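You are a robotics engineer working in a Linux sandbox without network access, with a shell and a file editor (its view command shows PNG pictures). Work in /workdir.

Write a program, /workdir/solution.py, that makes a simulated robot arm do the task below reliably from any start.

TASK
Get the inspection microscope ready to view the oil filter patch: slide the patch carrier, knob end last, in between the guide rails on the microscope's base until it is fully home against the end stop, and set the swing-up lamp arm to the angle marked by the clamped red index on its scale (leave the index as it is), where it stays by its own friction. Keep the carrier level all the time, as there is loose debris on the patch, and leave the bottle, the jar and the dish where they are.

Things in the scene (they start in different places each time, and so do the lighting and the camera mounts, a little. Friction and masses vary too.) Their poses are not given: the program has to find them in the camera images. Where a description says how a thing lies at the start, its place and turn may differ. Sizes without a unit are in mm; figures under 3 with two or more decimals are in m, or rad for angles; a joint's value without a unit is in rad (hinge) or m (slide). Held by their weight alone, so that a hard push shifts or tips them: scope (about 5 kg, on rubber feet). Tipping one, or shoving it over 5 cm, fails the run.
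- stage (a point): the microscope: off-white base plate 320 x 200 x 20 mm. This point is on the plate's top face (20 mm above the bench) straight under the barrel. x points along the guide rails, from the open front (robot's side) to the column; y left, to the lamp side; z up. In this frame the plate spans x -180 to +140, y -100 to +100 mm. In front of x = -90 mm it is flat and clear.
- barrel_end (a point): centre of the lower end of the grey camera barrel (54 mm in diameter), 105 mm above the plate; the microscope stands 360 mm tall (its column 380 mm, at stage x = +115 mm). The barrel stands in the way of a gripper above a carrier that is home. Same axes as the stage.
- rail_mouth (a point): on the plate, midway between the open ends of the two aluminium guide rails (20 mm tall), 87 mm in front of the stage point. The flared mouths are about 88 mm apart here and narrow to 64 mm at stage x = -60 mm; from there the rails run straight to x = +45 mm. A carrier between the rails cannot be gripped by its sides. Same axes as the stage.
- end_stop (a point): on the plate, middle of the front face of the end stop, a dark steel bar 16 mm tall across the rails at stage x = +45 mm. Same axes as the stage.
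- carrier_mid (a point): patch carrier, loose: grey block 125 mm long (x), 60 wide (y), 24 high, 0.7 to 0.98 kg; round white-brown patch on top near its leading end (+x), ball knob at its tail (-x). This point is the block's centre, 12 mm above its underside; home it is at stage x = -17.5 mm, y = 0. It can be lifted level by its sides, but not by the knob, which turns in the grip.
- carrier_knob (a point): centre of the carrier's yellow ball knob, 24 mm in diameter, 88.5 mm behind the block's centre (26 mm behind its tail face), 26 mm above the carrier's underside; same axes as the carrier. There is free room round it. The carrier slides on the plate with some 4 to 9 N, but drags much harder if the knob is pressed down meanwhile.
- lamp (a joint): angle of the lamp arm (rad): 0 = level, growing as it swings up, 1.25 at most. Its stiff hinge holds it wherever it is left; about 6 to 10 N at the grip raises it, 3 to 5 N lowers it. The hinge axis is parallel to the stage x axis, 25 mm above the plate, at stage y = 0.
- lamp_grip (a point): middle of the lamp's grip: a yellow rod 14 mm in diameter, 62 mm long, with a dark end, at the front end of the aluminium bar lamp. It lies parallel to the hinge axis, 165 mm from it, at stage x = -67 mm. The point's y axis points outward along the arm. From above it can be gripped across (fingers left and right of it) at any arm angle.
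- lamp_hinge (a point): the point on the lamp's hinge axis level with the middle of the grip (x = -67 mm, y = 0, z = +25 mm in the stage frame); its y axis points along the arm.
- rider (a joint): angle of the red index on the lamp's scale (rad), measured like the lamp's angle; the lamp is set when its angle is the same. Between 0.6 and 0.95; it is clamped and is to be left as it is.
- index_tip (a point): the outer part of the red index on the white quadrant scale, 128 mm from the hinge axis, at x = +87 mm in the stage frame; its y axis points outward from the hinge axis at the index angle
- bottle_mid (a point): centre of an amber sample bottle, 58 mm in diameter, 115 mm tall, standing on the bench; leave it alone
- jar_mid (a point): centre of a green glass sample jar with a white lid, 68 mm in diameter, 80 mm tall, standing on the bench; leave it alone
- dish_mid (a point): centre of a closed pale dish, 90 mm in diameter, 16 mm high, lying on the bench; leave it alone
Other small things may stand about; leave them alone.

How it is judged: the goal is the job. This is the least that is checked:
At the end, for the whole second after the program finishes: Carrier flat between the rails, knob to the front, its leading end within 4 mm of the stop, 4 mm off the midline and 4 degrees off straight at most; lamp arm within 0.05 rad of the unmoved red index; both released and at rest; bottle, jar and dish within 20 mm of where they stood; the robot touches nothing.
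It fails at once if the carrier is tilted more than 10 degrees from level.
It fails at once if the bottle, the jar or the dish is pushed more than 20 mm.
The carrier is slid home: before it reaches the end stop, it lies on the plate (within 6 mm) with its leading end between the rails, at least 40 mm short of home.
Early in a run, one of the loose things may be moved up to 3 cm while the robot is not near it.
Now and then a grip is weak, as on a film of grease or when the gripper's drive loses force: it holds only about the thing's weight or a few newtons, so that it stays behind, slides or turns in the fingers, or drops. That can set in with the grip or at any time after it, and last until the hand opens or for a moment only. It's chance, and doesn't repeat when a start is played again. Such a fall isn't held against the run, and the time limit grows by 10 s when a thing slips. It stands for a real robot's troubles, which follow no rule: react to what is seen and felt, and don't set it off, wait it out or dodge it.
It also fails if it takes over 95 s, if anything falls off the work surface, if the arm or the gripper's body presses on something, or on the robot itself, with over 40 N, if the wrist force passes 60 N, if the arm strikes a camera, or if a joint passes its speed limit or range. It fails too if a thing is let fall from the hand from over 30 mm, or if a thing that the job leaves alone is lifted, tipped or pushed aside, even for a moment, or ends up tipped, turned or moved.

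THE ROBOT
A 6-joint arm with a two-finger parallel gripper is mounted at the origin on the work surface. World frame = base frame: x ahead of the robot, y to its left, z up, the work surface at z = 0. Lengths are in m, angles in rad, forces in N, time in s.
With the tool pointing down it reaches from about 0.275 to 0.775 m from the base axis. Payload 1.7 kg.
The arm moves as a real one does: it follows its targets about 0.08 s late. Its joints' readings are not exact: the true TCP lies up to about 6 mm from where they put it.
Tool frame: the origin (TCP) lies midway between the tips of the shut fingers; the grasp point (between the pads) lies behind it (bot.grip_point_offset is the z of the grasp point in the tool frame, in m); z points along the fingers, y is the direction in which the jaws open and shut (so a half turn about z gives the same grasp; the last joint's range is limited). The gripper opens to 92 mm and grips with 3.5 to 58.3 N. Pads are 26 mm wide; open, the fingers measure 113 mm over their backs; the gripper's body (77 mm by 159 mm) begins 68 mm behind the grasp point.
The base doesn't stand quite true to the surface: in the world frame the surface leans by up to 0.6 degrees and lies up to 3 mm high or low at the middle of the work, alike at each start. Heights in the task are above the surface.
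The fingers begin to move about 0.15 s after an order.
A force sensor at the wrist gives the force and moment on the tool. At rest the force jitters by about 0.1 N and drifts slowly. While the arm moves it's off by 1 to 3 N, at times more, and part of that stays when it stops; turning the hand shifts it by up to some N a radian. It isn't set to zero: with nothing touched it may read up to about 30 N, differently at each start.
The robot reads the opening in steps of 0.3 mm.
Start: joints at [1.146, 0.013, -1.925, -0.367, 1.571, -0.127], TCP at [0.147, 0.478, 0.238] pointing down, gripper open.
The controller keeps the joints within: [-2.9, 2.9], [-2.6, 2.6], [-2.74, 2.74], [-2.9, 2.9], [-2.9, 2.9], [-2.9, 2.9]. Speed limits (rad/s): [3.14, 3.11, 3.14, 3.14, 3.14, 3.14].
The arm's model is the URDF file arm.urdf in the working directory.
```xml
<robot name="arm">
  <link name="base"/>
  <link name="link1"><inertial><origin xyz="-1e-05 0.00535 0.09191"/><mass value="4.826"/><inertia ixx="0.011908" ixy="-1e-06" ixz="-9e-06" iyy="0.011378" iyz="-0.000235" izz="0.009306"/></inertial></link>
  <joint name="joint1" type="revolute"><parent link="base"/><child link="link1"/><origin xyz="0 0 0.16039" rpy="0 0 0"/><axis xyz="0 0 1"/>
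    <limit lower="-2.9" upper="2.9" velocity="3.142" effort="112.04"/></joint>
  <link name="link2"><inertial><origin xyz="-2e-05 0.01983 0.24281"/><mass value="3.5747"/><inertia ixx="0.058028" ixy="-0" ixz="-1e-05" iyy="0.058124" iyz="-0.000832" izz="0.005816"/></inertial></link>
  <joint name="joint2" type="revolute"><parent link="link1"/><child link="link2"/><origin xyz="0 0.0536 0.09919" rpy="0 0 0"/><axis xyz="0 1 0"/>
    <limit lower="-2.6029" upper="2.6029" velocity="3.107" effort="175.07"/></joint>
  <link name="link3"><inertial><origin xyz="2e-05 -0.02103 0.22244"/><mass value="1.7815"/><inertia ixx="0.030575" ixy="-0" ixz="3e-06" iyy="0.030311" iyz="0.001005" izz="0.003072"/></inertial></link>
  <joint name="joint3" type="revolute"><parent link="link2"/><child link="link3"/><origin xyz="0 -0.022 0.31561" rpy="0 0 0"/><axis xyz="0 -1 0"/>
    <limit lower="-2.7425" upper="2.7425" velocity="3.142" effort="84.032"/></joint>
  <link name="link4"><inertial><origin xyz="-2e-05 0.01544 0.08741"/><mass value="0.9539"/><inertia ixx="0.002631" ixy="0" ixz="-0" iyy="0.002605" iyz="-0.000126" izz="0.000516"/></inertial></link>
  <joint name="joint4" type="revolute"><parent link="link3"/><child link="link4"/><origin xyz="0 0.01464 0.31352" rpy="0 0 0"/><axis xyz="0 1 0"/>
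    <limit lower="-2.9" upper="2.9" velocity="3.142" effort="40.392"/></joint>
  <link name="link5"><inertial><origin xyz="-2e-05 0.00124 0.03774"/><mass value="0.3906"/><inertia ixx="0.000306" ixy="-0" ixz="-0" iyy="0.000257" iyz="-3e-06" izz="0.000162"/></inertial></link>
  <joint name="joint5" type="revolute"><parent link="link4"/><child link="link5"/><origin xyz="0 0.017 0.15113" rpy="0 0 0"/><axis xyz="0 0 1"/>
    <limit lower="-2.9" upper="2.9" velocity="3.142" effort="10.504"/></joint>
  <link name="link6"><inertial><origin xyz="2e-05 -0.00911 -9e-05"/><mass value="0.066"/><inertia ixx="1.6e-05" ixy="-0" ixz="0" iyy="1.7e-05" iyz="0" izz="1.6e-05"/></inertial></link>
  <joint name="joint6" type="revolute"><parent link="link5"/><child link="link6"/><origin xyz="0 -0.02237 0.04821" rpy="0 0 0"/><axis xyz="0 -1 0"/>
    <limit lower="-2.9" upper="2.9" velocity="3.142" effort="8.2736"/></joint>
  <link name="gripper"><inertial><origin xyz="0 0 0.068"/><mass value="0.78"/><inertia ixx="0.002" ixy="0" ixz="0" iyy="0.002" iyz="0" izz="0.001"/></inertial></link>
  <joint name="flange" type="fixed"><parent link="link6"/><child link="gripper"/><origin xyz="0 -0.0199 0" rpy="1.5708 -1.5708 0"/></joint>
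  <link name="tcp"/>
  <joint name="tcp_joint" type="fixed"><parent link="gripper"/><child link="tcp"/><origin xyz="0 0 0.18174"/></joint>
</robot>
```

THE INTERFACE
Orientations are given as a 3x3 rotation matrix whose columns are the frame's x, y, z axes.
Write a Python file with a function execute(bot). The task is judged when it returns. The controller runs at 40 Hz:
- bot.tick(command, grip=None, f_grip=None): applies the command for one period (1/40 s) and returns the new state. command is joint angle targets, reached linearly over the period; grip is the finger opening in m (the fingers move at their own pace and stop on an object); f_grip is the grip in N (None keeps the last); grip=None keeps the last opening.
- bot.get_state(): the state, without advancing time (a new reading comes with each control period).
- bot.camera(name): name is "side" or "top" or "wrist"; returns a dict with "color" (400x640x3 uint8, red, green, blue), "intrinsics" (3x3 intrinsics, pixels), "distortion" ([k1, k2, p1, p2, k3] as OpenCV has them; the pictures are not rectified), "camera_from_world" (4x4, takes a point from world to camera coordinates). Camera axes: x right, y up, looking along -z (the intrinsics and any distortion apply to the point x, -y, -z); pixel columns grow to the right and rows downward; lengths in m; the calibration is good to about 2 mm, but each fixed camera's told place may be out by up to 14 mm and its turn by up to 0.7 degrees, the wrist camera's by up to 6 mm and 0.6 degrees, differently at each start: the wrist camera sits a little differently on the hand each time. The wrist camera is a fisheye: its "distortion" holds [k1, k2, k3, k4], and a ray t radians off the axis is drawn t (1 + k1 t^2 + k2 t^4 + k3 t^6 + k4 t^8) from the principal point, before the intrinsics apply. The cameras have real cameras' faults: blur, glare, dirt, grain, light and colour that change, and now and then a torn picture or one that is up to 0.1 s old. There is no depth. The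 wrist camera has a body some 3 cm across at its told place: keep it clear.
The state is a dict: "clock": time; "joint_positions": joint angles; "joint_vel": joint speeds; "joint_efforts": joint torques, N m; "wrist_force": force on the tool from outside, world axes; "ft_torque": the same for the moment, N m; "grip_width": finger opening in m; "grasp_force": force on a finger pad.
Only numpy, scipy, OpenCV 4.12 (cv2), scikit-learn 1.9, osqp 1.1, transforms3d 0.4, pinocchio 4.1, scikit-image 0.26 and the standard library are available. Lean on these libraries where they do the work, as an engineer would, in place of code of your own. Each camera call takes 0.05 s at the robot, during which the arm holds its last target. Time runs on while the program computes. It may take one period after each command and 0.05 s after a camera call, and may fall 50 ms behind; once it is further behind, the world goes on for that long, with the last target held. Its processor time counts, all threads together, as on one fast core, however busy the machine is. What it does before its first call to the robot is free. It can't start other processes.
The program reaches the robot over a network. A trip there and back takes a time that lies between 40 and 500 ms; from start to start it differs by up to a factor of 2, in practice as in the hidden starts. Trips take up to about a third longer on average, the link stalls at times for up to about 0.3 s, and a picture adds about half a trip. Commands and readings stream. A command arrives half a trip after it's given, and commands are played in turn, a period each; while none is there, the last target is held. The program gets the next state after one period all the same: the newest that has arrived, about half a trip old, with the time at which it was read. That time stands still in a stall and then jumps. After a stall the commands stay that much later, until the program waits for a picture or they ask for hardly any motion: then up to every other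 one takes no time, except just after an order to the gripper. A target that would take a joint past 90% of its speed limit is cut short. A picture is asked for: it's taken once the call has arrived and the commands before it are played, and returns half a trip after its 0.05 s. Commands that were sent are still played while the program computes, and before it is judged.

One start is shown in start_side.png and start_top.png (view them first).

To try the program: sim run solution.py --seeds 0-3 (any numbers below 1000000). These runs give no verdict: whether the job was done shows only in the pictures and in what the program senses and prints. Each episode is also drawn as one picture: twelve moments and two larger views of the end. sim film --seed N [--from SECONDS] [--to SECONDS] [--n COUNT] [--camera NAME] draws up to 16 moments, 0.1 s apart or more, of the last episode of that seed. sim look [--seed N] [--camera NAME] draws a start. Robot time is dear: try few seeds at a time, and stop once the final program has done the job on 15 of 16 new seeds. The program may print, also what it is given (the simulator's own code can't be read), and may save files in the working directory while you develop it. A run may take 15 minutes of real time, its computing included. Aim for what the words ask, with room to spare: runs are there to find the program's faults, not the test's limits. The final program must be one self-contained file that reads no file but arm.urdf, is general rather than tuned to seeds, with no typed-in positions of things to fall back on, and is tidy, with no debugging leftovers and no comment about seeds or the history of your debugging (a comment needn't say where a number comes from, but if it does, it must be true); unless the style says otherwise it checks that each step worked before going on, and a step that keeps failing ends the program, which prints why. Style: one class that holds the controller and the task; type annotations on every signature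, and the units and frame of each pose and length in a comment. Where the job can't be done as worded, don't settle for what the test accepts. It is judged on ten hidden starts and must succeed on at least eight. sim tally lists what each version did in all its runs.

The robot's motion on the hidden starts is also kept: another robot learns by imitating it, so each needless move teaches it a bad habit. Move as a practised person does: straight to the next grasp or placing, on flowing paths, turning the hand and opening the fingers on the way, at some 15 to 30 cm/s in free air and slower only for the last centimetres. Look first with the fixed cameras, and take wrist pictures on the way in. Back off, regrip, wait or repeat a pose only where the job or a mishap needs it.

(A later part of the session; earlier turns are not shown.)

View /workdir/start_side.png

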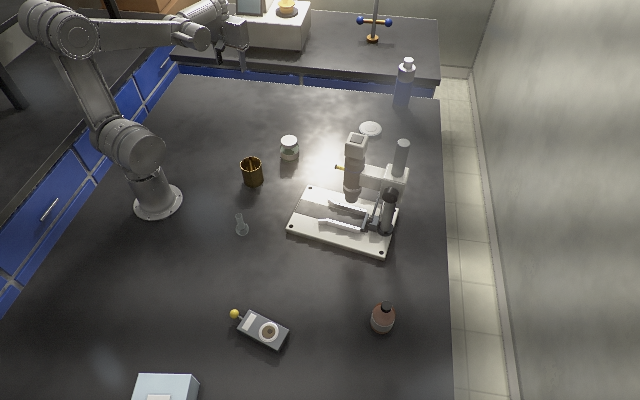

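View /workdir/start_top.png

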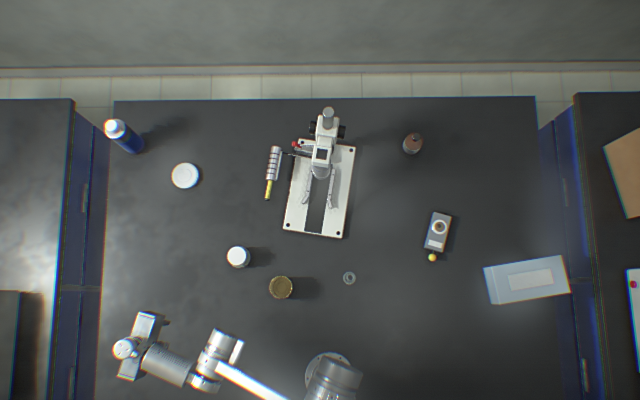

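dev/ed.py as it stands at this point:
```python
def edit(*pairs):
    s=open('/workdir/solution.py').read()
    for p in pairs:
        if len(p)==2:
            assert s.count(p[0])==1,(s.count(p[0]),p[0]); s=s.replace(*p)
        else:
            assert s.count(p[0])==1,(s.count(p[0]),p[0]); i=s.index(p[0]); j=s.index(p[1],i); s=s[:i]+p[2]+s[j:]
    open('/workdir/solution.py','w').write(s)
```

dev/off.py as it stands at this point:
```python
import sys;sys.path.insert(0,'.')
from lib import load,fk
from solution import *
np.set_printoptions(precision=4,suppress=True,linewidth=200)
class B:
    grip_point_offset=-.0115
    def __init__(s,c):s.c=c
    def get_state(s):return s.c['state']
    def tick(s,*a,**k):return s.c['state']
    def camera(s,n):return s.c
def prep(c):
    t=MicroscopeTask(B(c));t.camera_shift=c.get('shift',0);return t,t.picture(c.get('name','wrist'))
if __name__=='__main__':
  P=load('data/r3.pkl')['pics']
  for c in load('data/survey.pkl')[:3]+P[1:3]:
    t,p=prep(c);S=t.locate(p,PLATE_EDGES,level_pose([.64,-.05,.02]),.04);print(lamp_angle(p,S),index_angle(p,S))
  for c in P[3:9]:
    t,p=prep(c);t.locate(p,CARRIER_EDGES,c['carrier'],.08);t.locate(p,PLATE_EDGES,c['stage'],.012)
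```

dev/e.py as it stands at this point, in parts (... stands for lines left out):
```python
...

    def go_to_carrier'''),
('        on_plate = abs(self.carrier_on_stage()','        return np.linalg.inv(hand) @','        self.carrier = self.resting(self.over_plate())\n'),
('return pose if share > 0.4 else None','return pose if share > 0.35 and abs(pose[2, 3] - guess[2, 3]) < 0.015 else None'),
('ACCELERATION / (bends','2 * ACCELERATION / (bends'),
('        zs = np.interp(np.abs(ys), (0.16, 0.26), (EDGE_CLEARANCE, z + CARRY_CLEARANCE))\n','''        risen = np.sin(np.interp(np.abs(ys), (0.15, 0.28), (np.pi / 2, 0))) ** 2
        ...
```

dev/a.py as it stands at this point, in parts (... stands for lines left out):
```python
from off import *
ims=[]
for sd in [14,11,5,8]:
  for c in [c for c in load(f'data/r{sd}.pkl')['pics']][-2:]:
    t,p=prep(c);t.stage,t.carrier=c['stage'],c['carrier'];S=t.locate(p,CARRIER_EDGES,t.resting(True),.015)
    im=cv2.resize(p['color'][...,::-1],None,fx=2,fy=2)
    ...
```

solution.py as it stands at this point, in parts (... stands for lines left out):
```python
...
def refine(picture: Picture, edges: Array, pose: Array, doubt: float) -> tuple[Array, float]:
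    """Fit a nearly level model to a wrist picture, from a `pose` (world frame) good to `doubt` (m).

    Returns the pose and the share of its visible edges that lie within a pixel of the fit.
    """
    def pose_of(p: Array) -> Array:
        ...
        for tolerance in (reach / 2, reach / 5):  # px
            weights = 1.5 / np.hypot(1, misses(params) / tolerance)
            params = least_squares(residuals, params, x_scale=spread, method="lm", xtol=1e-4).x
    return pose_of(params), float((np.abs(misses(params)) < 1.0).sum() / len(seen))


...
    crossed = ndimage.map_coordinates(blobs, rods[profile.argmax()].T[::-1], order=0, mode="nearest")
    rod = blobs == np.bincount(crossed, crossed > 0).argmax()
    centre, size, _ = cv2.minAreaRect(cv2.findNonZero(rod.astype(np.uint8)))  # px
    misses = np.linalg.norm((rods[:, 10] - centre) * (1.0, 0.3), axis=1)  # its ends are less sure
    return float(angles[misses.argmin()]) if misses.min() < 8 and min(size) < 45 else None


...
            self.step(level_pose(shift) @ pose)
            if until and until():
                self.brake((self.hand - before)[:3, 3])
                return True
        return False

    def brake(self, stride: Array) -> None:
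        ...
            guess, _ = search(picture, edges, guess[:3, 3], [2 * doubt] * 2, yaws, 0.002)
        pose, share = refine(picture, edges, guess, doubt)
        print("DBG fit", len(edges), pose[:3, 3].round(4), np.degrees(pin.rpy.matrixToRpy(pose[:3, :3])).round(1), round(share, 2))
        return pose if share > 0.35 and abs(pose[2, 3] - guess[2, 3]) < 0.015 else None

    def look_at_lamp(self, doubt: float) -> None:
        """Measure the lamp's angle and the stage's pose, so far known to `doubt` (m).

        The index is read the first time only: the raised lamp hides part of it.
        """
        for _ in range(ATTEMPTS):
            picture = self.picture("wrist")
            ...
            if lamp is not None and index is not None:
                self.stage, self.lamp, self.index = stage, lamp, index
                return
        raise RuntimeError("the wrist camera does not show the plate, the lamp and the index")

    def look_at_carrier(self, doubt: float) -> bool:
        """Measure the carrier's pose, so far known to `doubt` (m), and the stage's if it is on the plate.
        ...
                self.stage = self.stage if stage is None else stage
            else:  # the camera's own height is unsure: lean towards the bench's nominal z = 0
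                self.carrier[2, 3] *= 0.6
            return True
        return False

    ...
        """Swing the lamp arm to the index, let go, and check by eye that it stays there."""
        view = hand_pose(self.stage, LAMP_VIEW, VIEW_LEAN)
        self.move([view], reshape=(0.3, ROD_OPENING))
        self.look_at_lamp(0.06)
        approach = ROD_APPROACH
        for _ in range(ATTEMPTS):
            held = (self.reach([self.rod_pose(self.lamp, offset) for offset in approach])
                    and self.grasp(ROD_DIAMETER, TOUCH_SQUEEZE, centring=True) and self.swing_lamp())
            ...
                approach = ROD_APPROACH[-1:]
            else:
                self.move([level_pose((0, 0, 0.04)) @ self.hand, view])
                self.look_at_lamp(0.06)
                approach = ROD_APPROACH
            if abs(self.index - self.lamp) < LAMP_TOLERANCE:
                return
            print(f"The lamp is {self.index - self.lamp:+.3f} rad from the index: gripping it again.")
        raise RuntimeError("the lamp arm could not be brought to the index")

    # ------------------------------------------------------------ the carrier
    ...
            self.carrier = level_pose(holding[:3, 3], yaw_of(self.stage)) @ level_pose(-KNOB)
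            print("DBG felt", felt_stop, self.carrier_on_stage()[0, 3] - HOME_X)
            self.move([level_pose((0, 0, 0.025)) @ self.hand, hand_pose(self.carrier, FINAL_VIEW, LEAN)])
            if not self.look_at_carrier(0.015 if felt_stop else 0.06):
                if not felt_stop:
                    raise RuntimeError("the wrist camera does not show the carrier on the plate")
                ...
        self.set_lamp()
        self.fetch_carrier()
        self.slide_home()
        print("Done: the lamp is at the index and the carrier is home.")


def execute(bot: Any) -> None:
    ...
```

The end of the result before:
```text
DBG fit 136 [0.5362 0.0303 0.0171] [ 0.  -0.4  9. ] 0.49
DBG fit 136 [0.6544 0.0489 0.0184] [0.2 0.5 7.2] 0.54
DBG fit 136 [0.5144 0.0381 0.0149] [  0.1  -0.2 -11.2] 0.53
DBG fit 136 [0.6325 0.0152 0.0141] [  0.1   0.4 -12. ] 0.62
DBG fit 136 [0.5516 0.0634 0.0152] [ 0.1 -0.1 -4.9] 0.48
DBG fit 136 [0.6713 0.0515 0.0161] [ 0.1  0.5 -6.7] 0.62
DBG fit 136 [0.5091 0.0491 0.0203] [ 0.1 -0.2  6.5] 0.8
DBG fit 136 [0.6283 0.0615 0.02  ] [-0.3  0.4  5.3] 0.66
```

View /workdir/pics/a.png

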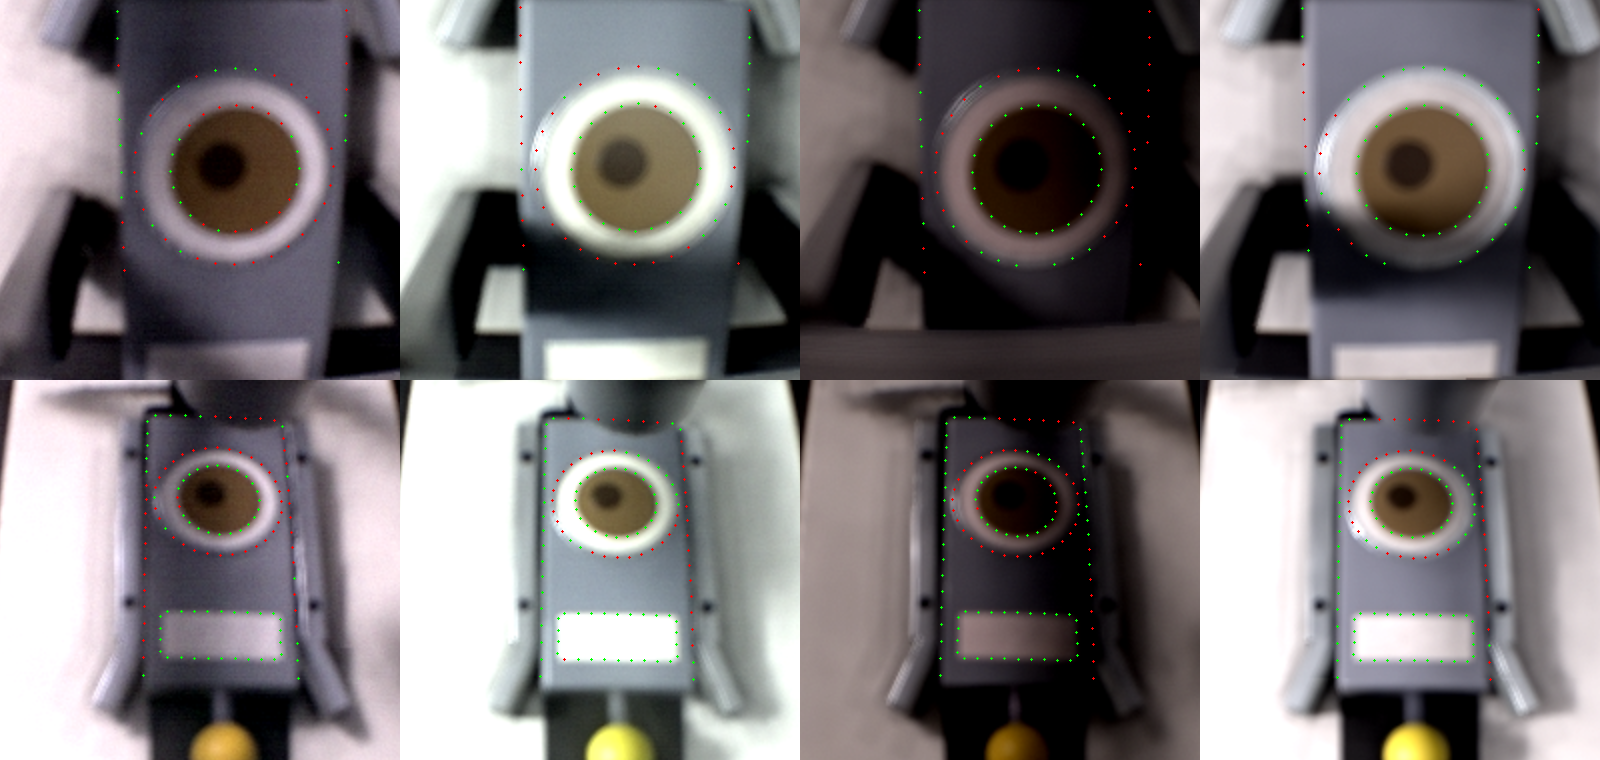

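```bash
cd /workdir; sed -i '/"DBG/d' solution.py; cat > dev/e.py <<'E'
from ed import edit
edit(
('< 1.0).sum()','< 1.5).sum()'),('within a pixel of','within 1.5 px of'),('share > 0.35','share > 0.4'),
('(1.0, 0.3), axis=1)','(1.0, 0.2), axis=1)'),('misses.min() < 8','misses.min() < 9'),
('def look_at_lamp(self, doubt: float) -> None','def look_at_lamp(self, doubt: float) -> bool'),
('        The index is read the first time only: the raised lamp hides part of it.\n','        The index is read only once, as the raised lamp hides part of it. Returns whether all was seen.\n'),
('''                return
        raise RuntimeError("the wrist camera does not show the plate, the lamp and the index")''','''                return True
        return False'''),
('        self.look_at_lamp(0.06)\n        approach = ROD_APPROACH\n        for','        raise RuntimeError("the lamp arm','''        at_rod = False
        for _ in range(ATTEMPTS):
            if not at_rod and not self.look_at_lamp(0.06):
                raise RuntimeError("the wrist camera does not show the plate, the lamp and the index")
            approach = ROD_APPROACH[-1:] if at_rod else ROD_APPROACH
            held = (self.reach([self.rod_pose(self.lamp, offset) for offset in approach])
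                    and self.grasp(ROD_DIAMETER, TOUCH_SQUEEZE, centring=True) and self.swing_lamp())
            holding = self.release(ROD_OPENING)
            at_rod = held and self.look_at_lamp(0.002)
            if not at_rod:
                print("The lamp's rod was lost: looking for it again.")
                self.move([level_pose((0, 0, 0.05)) @ self.hand, view])
                continue
            self.centre_camera(holding, self.rod_pose(self.lamp))
            if abs(self.index - self.lamp) < LAMP_TOLERANCE:
                return
            print(f"The lamp is {self.lamp - self.index:+.3f} rad off the index: gripping it again.")
'''),
('0.015 if felt_stop else 0.06','0.015 if felt_stop else 0.09'),
('''        print("Done: the lamp is at the index and the carrier is home.")
''','''        gap = HOME_X - self.carrier_on_stage()[0, 3]  # m
        print(f"Done: lamp at {self.lamp:.3f} rad, index at {self.index:.3f} rad, "
              f"carrier {1000 * gap:.1f} mm from the end stop.")
'''),
)
E
python dev/e.py; cat > dev/a.py <<'E'
from off import *
for sd in [0,2,4,5,6,7,8,9,10,11,12,13,14,'14_1.13']:
    o=[]
    for c in load(f'data/r{sd}.pkl')['pics']:
        if c['name']!='wrist':continue
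        t,p=prep(c);t.stage,t.carrier=c['stage'],c['carrier']
        if c['by']=='look_at_lamp':o.append((t.look_at_lamp(.06 if c['hand'][2,2]>-.93 else .002),round(t.lamp,3)))
        else:o.append((t.look_at_carrier(.09),(1e3*t.carrier_on_stage()[:3,3]).round().astype(int).tolist()))
    print(sd,*o)
E
python dev/a.py; awk 'length>110' solution.py; wc -l solution.py; sed -n '1,90p;/^class /,$p' solution.py
```

```text
0 (True, 0.054) (True, 0.844) (True, [-65, -303, -17]) (True, [-135, 0, 1]) (True, [-18, -2, 0])
2 (True, 0.154) (True, 0.912) (True, [-10, -443, -15]) (True, [-136, -1, 0]) (True, [-17, 0, -3])
4 (True, 0.27) (True, 0.832) (True, [-77, -536, -17]) (True, [-135, 0, 0]) (True, [-18, 0, 0])
5 (True, 0.094) (False, 0.0) (True, [-171, -390, -16]) (True, [-137, -1, -2]) (True, [-18, 0, -2])
6 (True, 0.052) (True, 0.68) (True, [-93, -411, -15]) (True, [-137, -2, 0]) (True, [-19, 1, 2])
7 (True, 0.068) (True, 0.816) (True, [-124, -404, -16]) (True, [-137, -2, 1]) (True, [-17, -1, 0])
8 (True, 0.066) (True, 0.726) (True, [-158, -409, -17]) (True, [-137, -1, 1]) (True, [-18, 0, 1])
9 (True, 0.236) (True, 0.948) (True, [-167, -271, -20]) (True, [-136, 0, 0]) (True, [-17, 1, -1])
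10 (True, 0.246) (True, 0.644) (True, 0.7) (True, [-84, -425, -12]) (True, [-136, -215, -13]) (True, [-137, -214, -13]) (True, [-136, -2, -1]) (True, [-17, 0, 0])
11 (True, 0.066) (True, 0.788) (True, [-106, -290, -18]) (True, [-137, 0, -1]) (True, [-17, 0, -2])
12 (True, 0.268) (False, 0.0) (True, [-121, -485, -14]) (True, [-137, 0, 2]) (True, [-17, 0, -1])
13 (True, 0.228) (True, 0.948) (True, [-120, -451, -20]) (True, [-147, -229, -20]) (True, [-137, 0, 0]) (True, [-17, 0, -1])
14 (True, 0.26) (True, 0.804) (True, [-250, -331, -17]) (True, [-231, -274, -17]) (True, [-136, -2, -2]) (True, [-18, 2, 0])
14_1.13 (True, 0.26) (True, 0.804) (True, [-250, -331, -16]) (True, [-176, -131, -17]) (True, [-176, -131, -17]) (True, [-176, -131, -17]) (True, [-176, -131, -17]) (True, [-176, -130, -17]) (True, [-176, -183, -17]) (True, [-135, -2, -2]) (True, [-18, 2, 2])
    """Bottles, jars and the like in the top camera's picture: rows of x, y, z (m, world frame), radius (m)."""
            self.move([level_pose((0, 0, 0.04)) @ self.hand, hand_pose(self.carrier, CARRIER_VIEW, CARRY_LEAN)])
910 solution.py
"""Set the microscope's lamp arm to its index, then slide the patch carrier home.

Units: m, rad, s, N, unless a comment says px. A pose is a 4x4 matrix, in the world frame
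(the robot's base) unless a comment names another. The other frames:
  stage:   origin on the plate under the barrel, x along the rails, y to the lamp, z up
  carrier: origin at the middle of the block's underside, x to its leading end, z up
  tool:    origin between the fingertips, z along the fingers, y across the jaws
"""
from collections import deque
from itertools import product
from typing import Any, Callable, Optional, Sequence

import cv2
import numpy as np
import pinocchio as pin
from scipy import fft, ndimage
from scipy.interpolate import BSpline
from scipy.optimize import least_squares
from scipy.spatial.transform import Rotation, Slerp

Array = np.ndarray
Picture = dict[str, Any]  # as bot.camera returns it; "hidden" marks the pixels the hand covers

# Microscope (m, stage frame; rad)
PLATE_HEIGHT = 0.020  # top face above the bench
PLATE_X = (-0.180, 0.140)
PLATE_HALF_WIDTH = 0.100
HINGE_Z = 0.025
LAMP_RADIUS = 0.165  # hinge axis to the grip rod
LAMP_MAX = 1.25
ROD_X, ROD_DIAMETER = -0.067, 0.014
INDEX_X, INDEX_RADIUS = 0.087, 0.128
INDEX_RANGE = (0.60, 0.95)
HOME_X = -0.0175  # the carrier's origin when it is against the end stop

# Carrier (m, carrier frame)
HALF_LENGTH, HALF_WIDTH, CARRIER_HEIGHT = 0.0625, 0.030, 0.024
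KNOB = np.array([-0.0885, 0.0, 0.026])
KNOB_DIAMETER = 0.024

# The part of the bench that is searched: what the arm can reach ahead of it (xy, m, world frame)
BENCH_CENTRE, BENCH_SIZE = (0.52, 0.0), (0.60, 1.30)

# Where the grasp point goes (m)
LAMP_VIEW = (-0.130, 0.260, 0.170)  # stage frame; from outside the arc, the rod's height shows
FINAL_VIEW = (-0.130, 0.0, 0.090)  # carrier frame
CARRIER_VIEW = (-0.015, 0.0, 0.085)  # carrier frame
CARRIER_GRASP = np.array([0.0, 0.0, 0.019])  # carrier frame
ROD_GRASP_X = -0.072  # stage frame
ROD_APPROACH = ((0, 0, 0.090), (0, 0, 0.010), (0, 0, -0.004))  # from the rod, stage axes
ENTRY_X = -0.161  # stage x of the carrier as its nose passes the ends of the rails
SET_DOWN_X = -0.137  # stage x of the carrier with its nose in the flared mouth
CARRY_CLEARANCE, EDGE_CLEARANCE = 0.010, 0.018  # under the carrier: over the bench, over the plate
FINGER_ROOM = 0.055  # needed on each side of the carrier's midline to grip it
ROOM = 0.040  # wanted between the moving carrier and other things
OVERTRAVEL = 0.015  # how far past its expected place the end stop is felt for

# Forward lean of the fingers (rad): keeps the wrist camera off the barrel and the index in view
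VIEW_LEAN, LEAN, CARRY_LEAN, KNOB_LEAN = 0.42, 0.26, 0.12, 0.10

# Fingers: openings (m), delay (s), grip forces (N)
SIDE_OPENING, KNOB_OPENING, ROD_OPENING = 0.082, 0.046, 0.044
FINGER_DELAY = 0.15
TOUCH_SQUEEZE, LAMP_SQUEEZE, KNOB_SQUEEZE, CARRIER_SQUEEZE = 8.0, 25.0, 15.0, 55.0

# Motion
PERIOD = 0.025  # s
FREE_SPEED = 0.28  # m/s
ACCELERATION, BRAKING = 0.7, 2.0  # m/s^2
SWING_CREEP = 0.015  # m/s, of the rod as it nears the index
REACTION_TIME = 0.2  # s for which the arm runs on after a reading that stops it
TURN_LENGTH = 0.2  # m of travel that a radian of turning counts for
GIVE_RATE, GIVE_DEADBAND = 0.0005, 2.0  # m/s per N; N

# Thresholds
BUMP_FORCE, JAM_FORCE = 10.0, 28.0  # N
LEAST_WEIGHT = 3.5  # N: with less than this on the hand, the carrier rests on something
SLIDING_FORCE, STOP_FORCE = 7.0, 5.0  # N: usual drag, and the rise that means the end stop
LAMP_TOLERANCE = 0.025  # rad
HOME_TOLERANCE = 0.0025  # m
ATTEMPTS = 5  # per step


# ---------------------------------------------------------------- geometry

def level_pose(position: Sequence[float], yaw: float = 0.0) -> Array:
    """Pose at `position` (m), turned by `yaw` (rad) about z, in the frame of `position`."""
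    pose = np.eye(4)
    pose[:2, :2] = [[np.cos(yaw), -np.sin(yaw)], [np.sin(yaw), np.cos(yaw)]]
    pose[:3, 3] = position
class MicroscopeTask:
    """The arm's controller and the steps of the job. A step that keeps failing raises RuntimeError.

    A hand pose has the tool's axes and its origin at the grasp point, in the world frame.
    """

    def __init__(self, bot: Any) -> None:
        self.model = pin.buildModelFromUrdf("arm.urdf")
        self.data = self.model.createData()
        self.tcp = self.model.getFrameId("tcp")
        self.bot = bot
        self.tcp_in_hand = level_pose((0, 0, -bot.grip_point_offset))  # m, hand frame
        self.state = bot.get_state()
        self.joints = np.array(self.state["joint_positions"])  # rad, as last commanded
        self.hand = self.felt_hand()  # hand pose as last commanded
        self.opening = float(self.state["grip_width"])  # m, as last commanded
        self.squeeze = LAMP_SQUEEZE  # N, as last commanded
        self.forces = deque([self.state["wrist_force"]], maxlen=3)  # N, world axes
        self.tare = np.array(self.state["wrist_force"])  # N, world axes: reading with a free hand
        self.camera_shift = 0.0  # m, tool y: the wrist camera's true place less its told place
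        self.stage = np.eye(4)  # latest estimates, world frame
        self.carrier = np.eye(4)
        self.obstacles = np.empty((0, 4))  # round things: x, y, z (m, stage frame), radius (m)
        self.lamp = 0.0  # rad
        self.index = 0.0  # rad; zero until it has been read

    # ------------------------------------------------------------ controller

    def felt_hand(self) -> Array:
        """Hand pose (world frame) from the joint readings."""
        pin.framesForwardKinematics(self.model, self.data, np.array(self.state["joint_positions"]))
        return self.data.oMf[self.tcp].homogeneous @ np.linalg.inv(self.tcp_in_hand)

    def force(self) -> Array:
        """Force on the hand (N, world axes) since it was last tared."""
        return np.mean(self.forces, axis=0) - self.tare

    def holds(self, width: float) -> bool:
        """Whether the fingers stand `width` (m) apart, as on the thing they should hold."""
        return abs(self.state["grip_width"] - width) < 0.003

    def step(self, hand: Array) -> None:
        """Command a hand pose (world frame) for one period."""
        target, joints = pin.SE3(hand @ self.tcp_in_hand), self.joints.copy()
        for _ in range(3):
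            jacobian = pin.computeFrameJacobian(self.model, self.data, joints, self.tcp)
            pin.framesForwardKinematics(self.model, self.data, joints)
            error = pin.log6(self.data.oMf[self.tcp].actInv(target)).vector
            joints += np.linalg.lstsq(jacobian, error, rcond=1e-3)[0]
        if (np.any(np.abs(joints) > self.model.upperPositionLimit - 0.02)
                or np.any(np.abs(joints - self.joints) > 0.85 * self.model.velocityLimit * PERIOD)):
            raise RuntimeError("the path leaves the arm's reach")
        self.hand, self.joints = hand, joints
        self.state = self.bot.tick(joints, grip=self.opening, f_grip=self.squeeze)
        self.forces.append(self.state["wrist_force"])

    def hold(self, seconds: float) -> None:
        """Keep the hand where it is."""
        for _ in range(round(seconds / PERIOD)):
            self.step(self.hand)

    def give(self, axes: Array) -> Array:
        """One period's shift (m, world frame) that yields to the force along `axes` (unit rows)."""
        force = axes @ self.force()
        excess = force - np.clip(force, -GIVE_DEADBAND, GIVE_DEADBAND)
        return np.clip(GIVE_RATE * excess, -0.01, 0.01) @ axes * PERIOD

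    def move(self, waypoints: Sequence[Array], speed: float = FREE_SPEED,
             ending: tuple[float, float] = (0.0, 0.0), until: Optional[Callable[[], bool]] = None,
             soft_axes: Optional[Callable[[], Array]] = None,
             reshape: Optional[tuple[float, float]] = None) -> bool:
        """Flow through hand poses (world frame); `speed` and `ending` are as for `trajectory`.

        The hand yields to forces along `soft_axes`, and `reshape` is a distance from the goal (m)
        and the opening (m) to take from there. Returns True if `until` stopped the move early.
        """
        shift = np.zeros(3)  # m, world frame
        for pose in trajectory([self.hand, *waypoints], speed, ending):
            if reshape and np.linalg.norm((waypoints[-1] - pose)[:3, 3]) < reshape[0]:
                self.opening = reshape[1]
            if soft_axes:
                shift += self.give(soft_axes())
            before = self.hand
            self.step(level_pose(shift) @ pose)
            if until and until():
                self.brake((self.hand - before)[:3, 3])
                return True
        return False

    def brake(self, stride: Array) -> None:
        """Come to rest from a motion of `stride` (m, world frame) per period."""
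        count = int(np.linalg.norm(stride) / (BRAKING * PERIOD ** 2))
        for share in np.linspace(1, 0, count + 2)[1:-1]:
            self.step(level_pose(share * stride) @ self.hand)

    def reach(self, waypoints: Sequence[Array], reshape: Optional[tuple[float, float]] = None) -> bool:
        """Bring the open hand to a grasp, as `move` does. Returns False if something stopped it short."""
        self.tare = np.mean(self.forces, axis=0)
        self.move(waypoints, 0.2, (0.015, 0.05), lambda: np.linalg.norm(self.force()) > BUMP_FORCE,
                  reshape=reshape)
        return bool(np.linalg.norm((waypoints[-1] - self.hand)[:3, 3]) < 0.002)

    def grasp(self, width: float, squeeze: float, centring: bool = False) -> bool:
        """Close on a thing `width` (m) wide with `squeeze` (N). Returns whether it is held.

        With `centring`, the hand moves sideways onto a thing that cannot come to it.
        """
        self.opening, self.squeeze = 0.0, squeeze
        self.hold(FINGER_DELAY + 0.1)
        if np.linalg.norm(self.force()) < BUMP_FORCE / 2:
            self.tare = np.mean(self.forces, axis=0)
        steady = 0
        for _ in range(round(2.0 / PERIOD)):
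            shift = self.give(self.hand[:3, 1:2].T) if centring else np.zeros(3)
            self.step(level_pose(shift) @ self.hand)
            closed = self.state["grip_width"] < width + 0.001 and self.state["grasp_force"] > 0.5
            steady = steady + 1 if closed else 0
            if steady >= 4 or self.state["grip_width"] < width - 0.005:
                break
        return self.holds(width)

    def release(self, opening: float) -> Array:
        """Open the fingers towards `opening` (m) as the arm eases off its push, until they let go.

        Returns the hand pose (world frame) last felt while they still held on.
        """
        clear = min(self.state["grip_width"] + 0.001, opening - 0.001)
        self.opening = opening
        strain = (self.felt_hand() - self.hand)[:3, 3]  # m, world frame
        if np.linalg.norm(strain) > 0.014:  # not strain: the readings trail a move just broken off
            strain[:] = 0.0
        for count in range(round(2.0 / PERIOD)):
            holding = self.felt_hand()
            self.step(level_pose(strain / 8 * (count < 6)) @ self.hand)
            if self.state["grip_width"] > clear:
                return holding
        raise RuntimeError("the fingers do not open")

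    # ------------------------------------------------------------ looking

    def picture(self, name: str) -> Picture:
        """Take a picture and mark what is hidden in it; for the wrist camera, let the arm settle first."""
        if name == "wrist":
            self.hold(0.15)
        picture = dict(self.bot.camera(name))
        hidden = np.pad(np.zeros(np.subtract(picture["color"].shape[:2], 6), np.uint8), 3,
                        constant_values=255)
        if name == "wrist":
            picture["camera_from_world"] = (picture["camera_from_world"]
                                            @ level_pose(-self.camera_shift * self.hand[:3, 1]))
            self.state = self.bot.get_state()
            gap = self.state["grip_width"] / 2
            body = product((-0.200, 0.012), (-0.12, 0.0, 0.12), (-0.068,))
            fingers = [[(x, side * (gap + y), z) for x in (-0.014, 0.014)
                        for y, z in ((-0.003, 0.012), (0.008, 0.012), (0.0, -0.068), (0.017, -0.068))]
                       for side in (-1, 1)]
            for corners in (body, *fingers):  # m, hand frame, with a margin
                outline = project(picture, transform(self.felt_hand(), list(corners))).astype(np.int32)
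                cv2.fillConvexPoly(hidden, cv2.convexHull(outline), 255)
        picture["hidden"] = hidden
        return picture

    def survey(self) -> None:
        """Find the microscope, the carrier and the round things with the fixed cameras."""
        for name in ("top", "top", "side") * 2:
            picture = self.picture(name)
            stage, stage_score = search(picture, PLATE_EDGES, (*BENCH_CENTRE, PLATE_HEIGHT),
                                        BENCH_SIZE, np.radians(np.arange(-60, 61, 3)), 0.004)
            carrier, carrier_score = search(picture, CARRIER_EDGES, (*BENCH_CENTRE, 0.0),
< truncated lines 277-344 >
... its hinge. Returns whether it is still held."""
        hold_offset = level_pose((self.felt_hand() - self.rod_pose(self.lamp))[:3, 3])
        to_stage = np.linalg.inv(hold_offset @ self.stage)
        sense = np.sign(self.index - self.lamp)
        run_on = min(SWING_CREEP * REACTION_TIME / LAMP_RADIUS, abs(self.index - self.lamp) / 1.5)  # rad

        def felt_angle() -> float:
            # From the hand's y alone: the fingers fix that, while the rod can roll along the pads.
            y = transform(to_stage, self.felt_hand()[:3, 3])[1]  # m, stage frame
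            return float(np.arccos(min(y / LAMP_RADIUS, 1.0)))

        def off_arc() -> Array:
            angle = felt_angle()
            return np.array([(1, 0, 0), (0, np.cos(angle), np.sin(angle))]) @ self.stage[:3, :3].T

        def done() -> bool:
            return (sense * (self.index - felt_angle()) < run_on
                    or not self.holds(ROD_DIAMETER) or np.linalg.norm(self.force()) > JAM_FORCE)

        # The arm lags its target under load, so aim past the index and stop on the joint readings.
        beyond = 0.10  # rad
        self.squeeze = LAMP_SQUEEZE
        arc = [hold_offset @ self.rod_pose(angle)
               for angle in np.linspace(self.lamp, self.index + sense * beyond, 9)[1:]]
        self.move(arc, 0.09, (beyond * LAMP_RADIUS + 0.002, SWING_CREEP), done, off_arc)
        return self.holds(ROD_DIAMETER)

    def centre_camera(self, holding: Array, seen: Array) -> None:
        """Correct the wrist camera's sideways place: what the fingers held lay midway between them.

        `holding` is the hand's pose then, and `seen` the thing's pose as seen (both world frame).
        """
        across = holding[:3, 1]
        miss = float(across @ (holding - seen)[:3, 3])  # m
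        if abs(miss) < 0.012:
            self.camera_shift += miss
            self.stage = level_pose(miss * across) @ self.stage
            self.carrier = level_pose(miss * across) @ self.carrier

    def set_lamp(self) -> None:
        """Swing the lamp arm to the index, let go, and check by eye that it stays there."""
        view = hand_pose(self.stage, LAMP_VIEW, VIEW_LEAN)
        self.move([view], reshape=(0.3, ROD_OPENING))
        at_rod = False
        for _ in range(ATTEMPTS):
            if not at_rod and not self.look_at_lamp(0.06):
                raise RuntimeError("the wrist camera does not show the plate, the lamp and the index")
            approach = ROD_APPROACH[-1:] if at_rod else ROD_APPROACH
            held = (self.reach([self.rod_pose(self.lamp, offset) for offset in approach])
                    and self.grasp(ROD_DIAMETER, TOUCH_SQUEEZE, centring=True) and self.swing_lamp())
            holding = self.release(ROD_OPENING)
            at_rod = held and self.look_at_lamp(0.002)
            if not at_rod:
                print("The lamp's rod was lost: looking for it again.")
                self.move([level_pose((0, 0, 0.05)) @ self.hand, view])
                continue
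            self.centre_camera(holding, self.rod_pose(self.lamp))
            if abs(self.index - self.lamp) < LAMP_TOLERANCE:
                return
            print(f"The lamp is {self.lamp - self.index:+.3f} rad off the index: gripping it again.")
        raise RuntimeError("the lamp arm could not be brought to the index")

    # ------------------------------------------------------------ the carrier

    def carrier_on_stage(self) -> Array:
        """The carrier's pose in the stage frame, with the stage taken as level."""
        return np.linalg.inv(levelled(self.stage)) @ levelled(self.carrier)

    def over_plate(self) -> bool:
        """Whether the carrier's middle is over the plate."""
        x, y, _ = self.carrier_on_stage()[:3, 3]
        return bool(x > PLATE_X[0] and abs(y) < PLATE_HALF_WIDTH)

    def resting(self, on_plate: bool) -> Array:
        """The carrier's pose (world frame) let down onto the plate, or else onto the bench."""
        z = self.stage[2, 3] - (0.0 if on_plate else PLATE_HEIGHT)  # m, world frame
        return level_pose((*self.carrier[:2, 3], z), yaw_of(self.carrier))

    def go_to_carrier(self) -> None:
        """Rise off the lamp and pass in front of the barrel to a view of the carrier."""
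        x, y, z = transform(np.linalg.inv(self.stage), self.hand[:3, 3])  # m, stage frame
        way = [(x - 0.01, y, z + 0.04), (-0.16, y, z + 0.04), (-0.19, -0.10, 0.14)]
        self.move([*[hand_pose(self.stage, point, LEAN) for point in way],
                   hand_pose(self.carrier, CARRIER_VIEW, CARRY_LEAN)], reshape=(0.25, SIDE_OPENING))

    def carry_path(self) -> list[Array]:
        """Carrier poses (stage frame) from where it lies to just above the rail mouth.

        The path stays low, and bows no more than it must to keep clear of the things on the bench.
        """
        start = self.carrier_on_stage()
        x, y, z = start[:3, 3]
        side, yaw = np.sign(y), yaw_of(start)
        entry = [level_pose((*point, EDGE_CLEARANCE))
                 for point in ((ENTRY_X, side * min(abs(y), 0.03)), (ENTRY_X, 0), (SET_DOWN_X, 0))]
        if abs(y) < 0.14:
            return [level_pose((x, y, EDGE_CLEARANCE), yaw), level_pose((ENTRY_X, y, EDGE_CLEARANCE)), *entry]
        share = np.linspace(0, 1, 12)
        ys = y + share * (side * PLATE_HALF_WIDTH - y)
        risen = np.sin(np.interp(np.abs(ys), (0.15, 0.28), (np.pi / 2, 0))) ** 2
        zs = (1 - risen) * (z + CARRY_CLEARANCE) + risen * EDGE_CLEARANCE

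        def bowed(bow: float) -> list[Array]:
            xs = x + share * (ENTRY_X - x) + bow * np.sin(np.pi * share)
            return [*map(level_pose, np.c_[xs, ys, zs], yaw * (1 - share)), *entry]

        bows = np.linspace(-0.075, 0.075, 11)  # m, along stage x
        return bowed(max(bows, key=lambda bow: min(self.room_along(bowed(bow)), ROOM) - 0.15 * abs(bow)))

    def room_along(self, path: Sequence[Array]) -> float:
        """Least gap (m) between the carrier on a path (poses, stage frame) and the round things."""
        positions, turns = blend(path, 60)
        extent = (KNOB[0] - KNOB_DIAMETER / 2, -HALF_WIDTH), (HALF_LENGTH, HALF_WIDTH)  # m, carrier frame
        gaps = [1.0]
        for *centre, radius in self.obstacles:
            local = turns.inv().apply(centre - positions)[:, :2]  # m, carrier frame
            gaps.append(np.linalg.norm(local - np.clip(local, *extent), axis=1).min() - radius)
        return float(min(gaps))

    def carrier_in_hand(self) -> Array:
        """Update the pose of the carrier that has just been gripped, and return it in the hand frame.

        The jaws have centred and aligned it, and it rests on the bench or on the plate.
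        """
        hand = self.felt_hand()
        ahead = transform(np.linalg.inv(levelled(hand)), self.carrier[:3, 3])[0]  # m
        self.carrier = levelled(hand) @ level_pose((ahead, 0, 0))
        self.carrier = self.resting(self.over_plate())
        return np.linalg.inv(hand) @ self.carrier

    def carry(self, in_hand: Array) -> bool:
        """Take the carrier, held at pose `in_hand` (hand frame), to the rail mouth.

        Stops and returns False if it slips, the grip weakens, or it meets something.
        """
        stage = levelled(self.stage)
        grip = np.linalg.inv(in_hand)  # the hand's pose, carrier frame
        lifted_z = self.felt_hand()[2, 3] + 0.005  # m, world frame
        doubts = deque([False], maxlen=4)

        def trouble() -> bool:
            if not self.holds(2 * HALF_WIDTH) or np.linalg.norm(self.force()) > JAM_FORCE:
                return True
            self.carrier = self.felt_hand() @ in_hand
            unloaded = self.felt_hand()[2, 3] > lifted_z and self.force()[2] > -LEAST_WEIGHT
            doubts.append(unloaded or self.state["grasp_force"] < CARRIER_SQUEEZE / 2)
            y = transform(np.linalg.inv(stage), self.hand[:3, 3])[1]  # m, stage frame
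            over_edge = 0.085 < abs(y) < 0.165  # it cannot be put down level there
            return all(doubts) and not over_edge

        return not self.move([stage @ pose @ grip for pose in self.carry_path()], 0.22, until=trouble)

    def set_down(self) -> bool:
        """Lower the held carrier until its weight is taken. Returns whether that was felt."""
        _, y, z = self.carrier_on_stage()[:3, 3]
        height = z if abs(y) < PLATE_HALF_WIDTH + HALF_WIDTH else z + PLATE_HEIGHT  # m
        beyond = 0.008  # m
        unloaded = self.move([level_pose((0, 0, -max(height, 0) - beyond)) @ self.hand], 0.03,
                             (beyond + 0.006, 0.009), lambda: self.force()[2] > -LEAST_WEIGHT)
        return unloaded and self.holds(2 * HALF_WIDTH)

    def in_mouth(self) -> bool:
        """Whether the carrier lies on the plate, in line with the rails and ready to be pushed."""
        pose = self.carrier_on_stage()
        nose = transform(pose, (HALF_LENGTH, 0, 0))  # m, stage frame
        return nose[0] > -0.09 and abs(nose[1]) < 0.009 and abs(yaw_of(pose)) < 0.15

    def draw_clear(self) -> None:
        """Drag a carrier that has dropped next to the plate away by its knob, to make room for a finger."""
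        knob = hand_pose(self.carrier, KNOB + (0, 0, 0.009), 0.0)  # fingertips above the plate
        away = 0.06 * np.sign(self.carrier_on_stage()[1, 3]) * levelled(self.stage)[:3, 1]  # m, world frame
        self.opening = KNOB_OPENING
        if self.reach([level_pose((0, 0, 0.05)) @ knob, knob]) and self.grasp(KNOB_DIAMETER, KNOB_SQUEEZE):
            self.move([level_pose(away) @ knob], 0.06, until=lambda: np.linalg.norm(self.force()) > JAM_FORCE)

    def lay_in_mouth(self) -> bool:
        """Grip the carrier by its sides and lay it in the rail mouth. Returns whether it lies there."""
        if not (self.reach([hand_pose(self.carrier, CARRIER_GRASP + (0, 0, rise), CARRY_LEAN)
                            for rise in (0.035, 0.0)]) and self.grasp(2 * HALF_WIDTH, CARRIER_SQUEEZE)):
            return False
        in_hand = self.carrier_in_hand()
        arrived = self.carry(in_hand)
        if not (self.holds(2 * HALF_WIDTH) and self.set_down() and arrived):
            return False
        holding = self.release(SIDE_OPENING)
        self.carrier = holding @ in_hand
        if self.look_at_carrier(0.015):
            self.centre_camera(holding, self.carrier)
        self.carrier = level_pose(self.carrier[:3, 3], yaw_of(holding))
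        return self.in_mouth()

    def fetch_carrier(self) -> None:
        """Bring the carrier onto the plate, with its nose in the rail mouth."""
        self.go_to_carrier()
        for _ in range(ATTEMPTS):
            if not self.look_at_carrier(0.09):
                raise RuntimeError("the wrist camera does not show the carrier")
            if self.in_mouth():
                return
            if PLATE_HALF_WIDTH < abs(self.carrier_on_stage()[1, 3]) < PLATE_HALF_WIDTH + FINGER_ROOM:
                self.draw_clear()
            elif self.lay_in_mouth():
                return
            print("The carrier is not yet in the rail mouth: gripping it again.")
            if self.state["grip_width"] > KNOB_DIAMETER / 2:  # empty fingers can open on the way up
                self.release(SIDE_OPENING)
            self.opening = SIDE_OPENING
            self.move([level_pose((0, 0, 0.04)) @ self.hand, hand_pose(self.carrier, CARRIER_VIEW, CARRY_LEAN)])
        raise RuntimeError("the carrier could not be laid in the rail mouth")

    def push(self) -> bool:
        """Slide the carrier along the rails by its held knob. Returns whether the end stop was felt."""
        stage = levelled(self.stage)
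        to_stage = np.linalg.inv(stage)
        knob = transform(self.carrier_on_stage(), KNOB)  # m, stage frame
        hold_offset = transform(to_stage, self.felt_hand()[:3, 3]) - knob  # m, stage axes
        home = HOME_X + KNOB[0]  # m, stage x of the knob
        way = [hand_pose(stage, hold_offset + (x, 0, knob[2]), LEAN)
               for x in ((knob[0] + home) / 2, (knob[0] + 2 * home) / 3, home + OVERTRAVEL)]
        drags = [SLIDING_FORCE]  # N, on the way

        def near_home() -> bool:
            return transform(to_stage, self.felt_hand()[:3, 3])[0] - hold_offset[0] > home - 0.004

        def stopped() -> bool:
            drag = float(-self.force() @ stage[:3, 0])  # N
            if not near_home():
                drags.append(drag)
            limit = max(np.median(drags[-20:]), SLIDING_FORCE) + STOP_FORCE if near_home() else JAM_FORCE
            return drag > limit or not self.holds(KNOB_DIAMETER)

        return (self.move(way, 0.08, (OVERTRAVEL + 0.003, 0.005), stopped, lambda: stage[:3, 1:3].T)
                and near_home() and self.holds(KNOB_DIAMETER))

    def slide_home(self) -> None:
        """Push the carrier to the end stop by its knob, let go, and check by eye that it is home."""
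        for _ in range(ATTEMPTS):
            # Fingers that still flank the block run back along it; otherwise they come from above.
            flanking = self.hand[2, 3] < self.carrier[2, 3] + 0.045
            via = KNOB + ((0.03, 0, 0) if flanking else (0, 0, 0.05))  # m, carrier frame
            felt_stop = (self.reach([hand_pose(self.carrier, point, KNOB_LEAN if flanking else LEAN)
                                     for point in (via, KNOB)], reshape=(0.008, KNOB_OPENING))
                         and self.grasp(KNOB_DIAMETER, KNOB_SQUEEZE) and self.push())
            holding = self.release(max(KNOB_OPENING, self.opening))
            self.carrier = level_pose(holding[:3, 3], yaw_of(self.stage)) @ level_pose(-KNOB)
            self.move([level_pose((0, 0, 0.025)) @ self.hand, hand_pose(self.carrier, FINAL_VIEW, LEAN)])
            if not self.look_at_carrier(0.015 if felt_stop else 0.09):
                if not felt_stop:
                    raise RuntimeError("the wrist camera does not show the carrier on the plate")
                print("The end stop was felt, but the picture is too poor to confirm it.")
                return
            x, y, _ = self.carrier_on_stage()[:3, 3]
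            if HOME_X - x < HOME_TOLERANCE and abs(y) < 0.005:
                return
            print(f"The carrier is {1000 * (HOME_X - x):.0f} mm short of home: pushing again.")
        raise RuntimeError("the carrier could not be pushed home")

    def run(self) -> None:
        """Do the whole job."""
        self.survey()
        self.set_lamp()
        self.fetch_carrier()
        self.slide_home()
        gap = HOME_X - self.carrier_on_stage()[0, 3]  # m
        print(f"Done: lamp at {self.lamp:.3f} rad, index at {self.index:.3f} rad, "
              f"carrier {1000 * gap:.1f} mm from the end stop.")


def execute(bot: Any) -> None:
    """Entry point: do the job, or print why it was given up."""
    cv2.setNumThreads(1)
    try:
        MicroscopeTask(bot).run()
    except RuntimeError as reason:
        print(f"Stopped: {reason}.")
```

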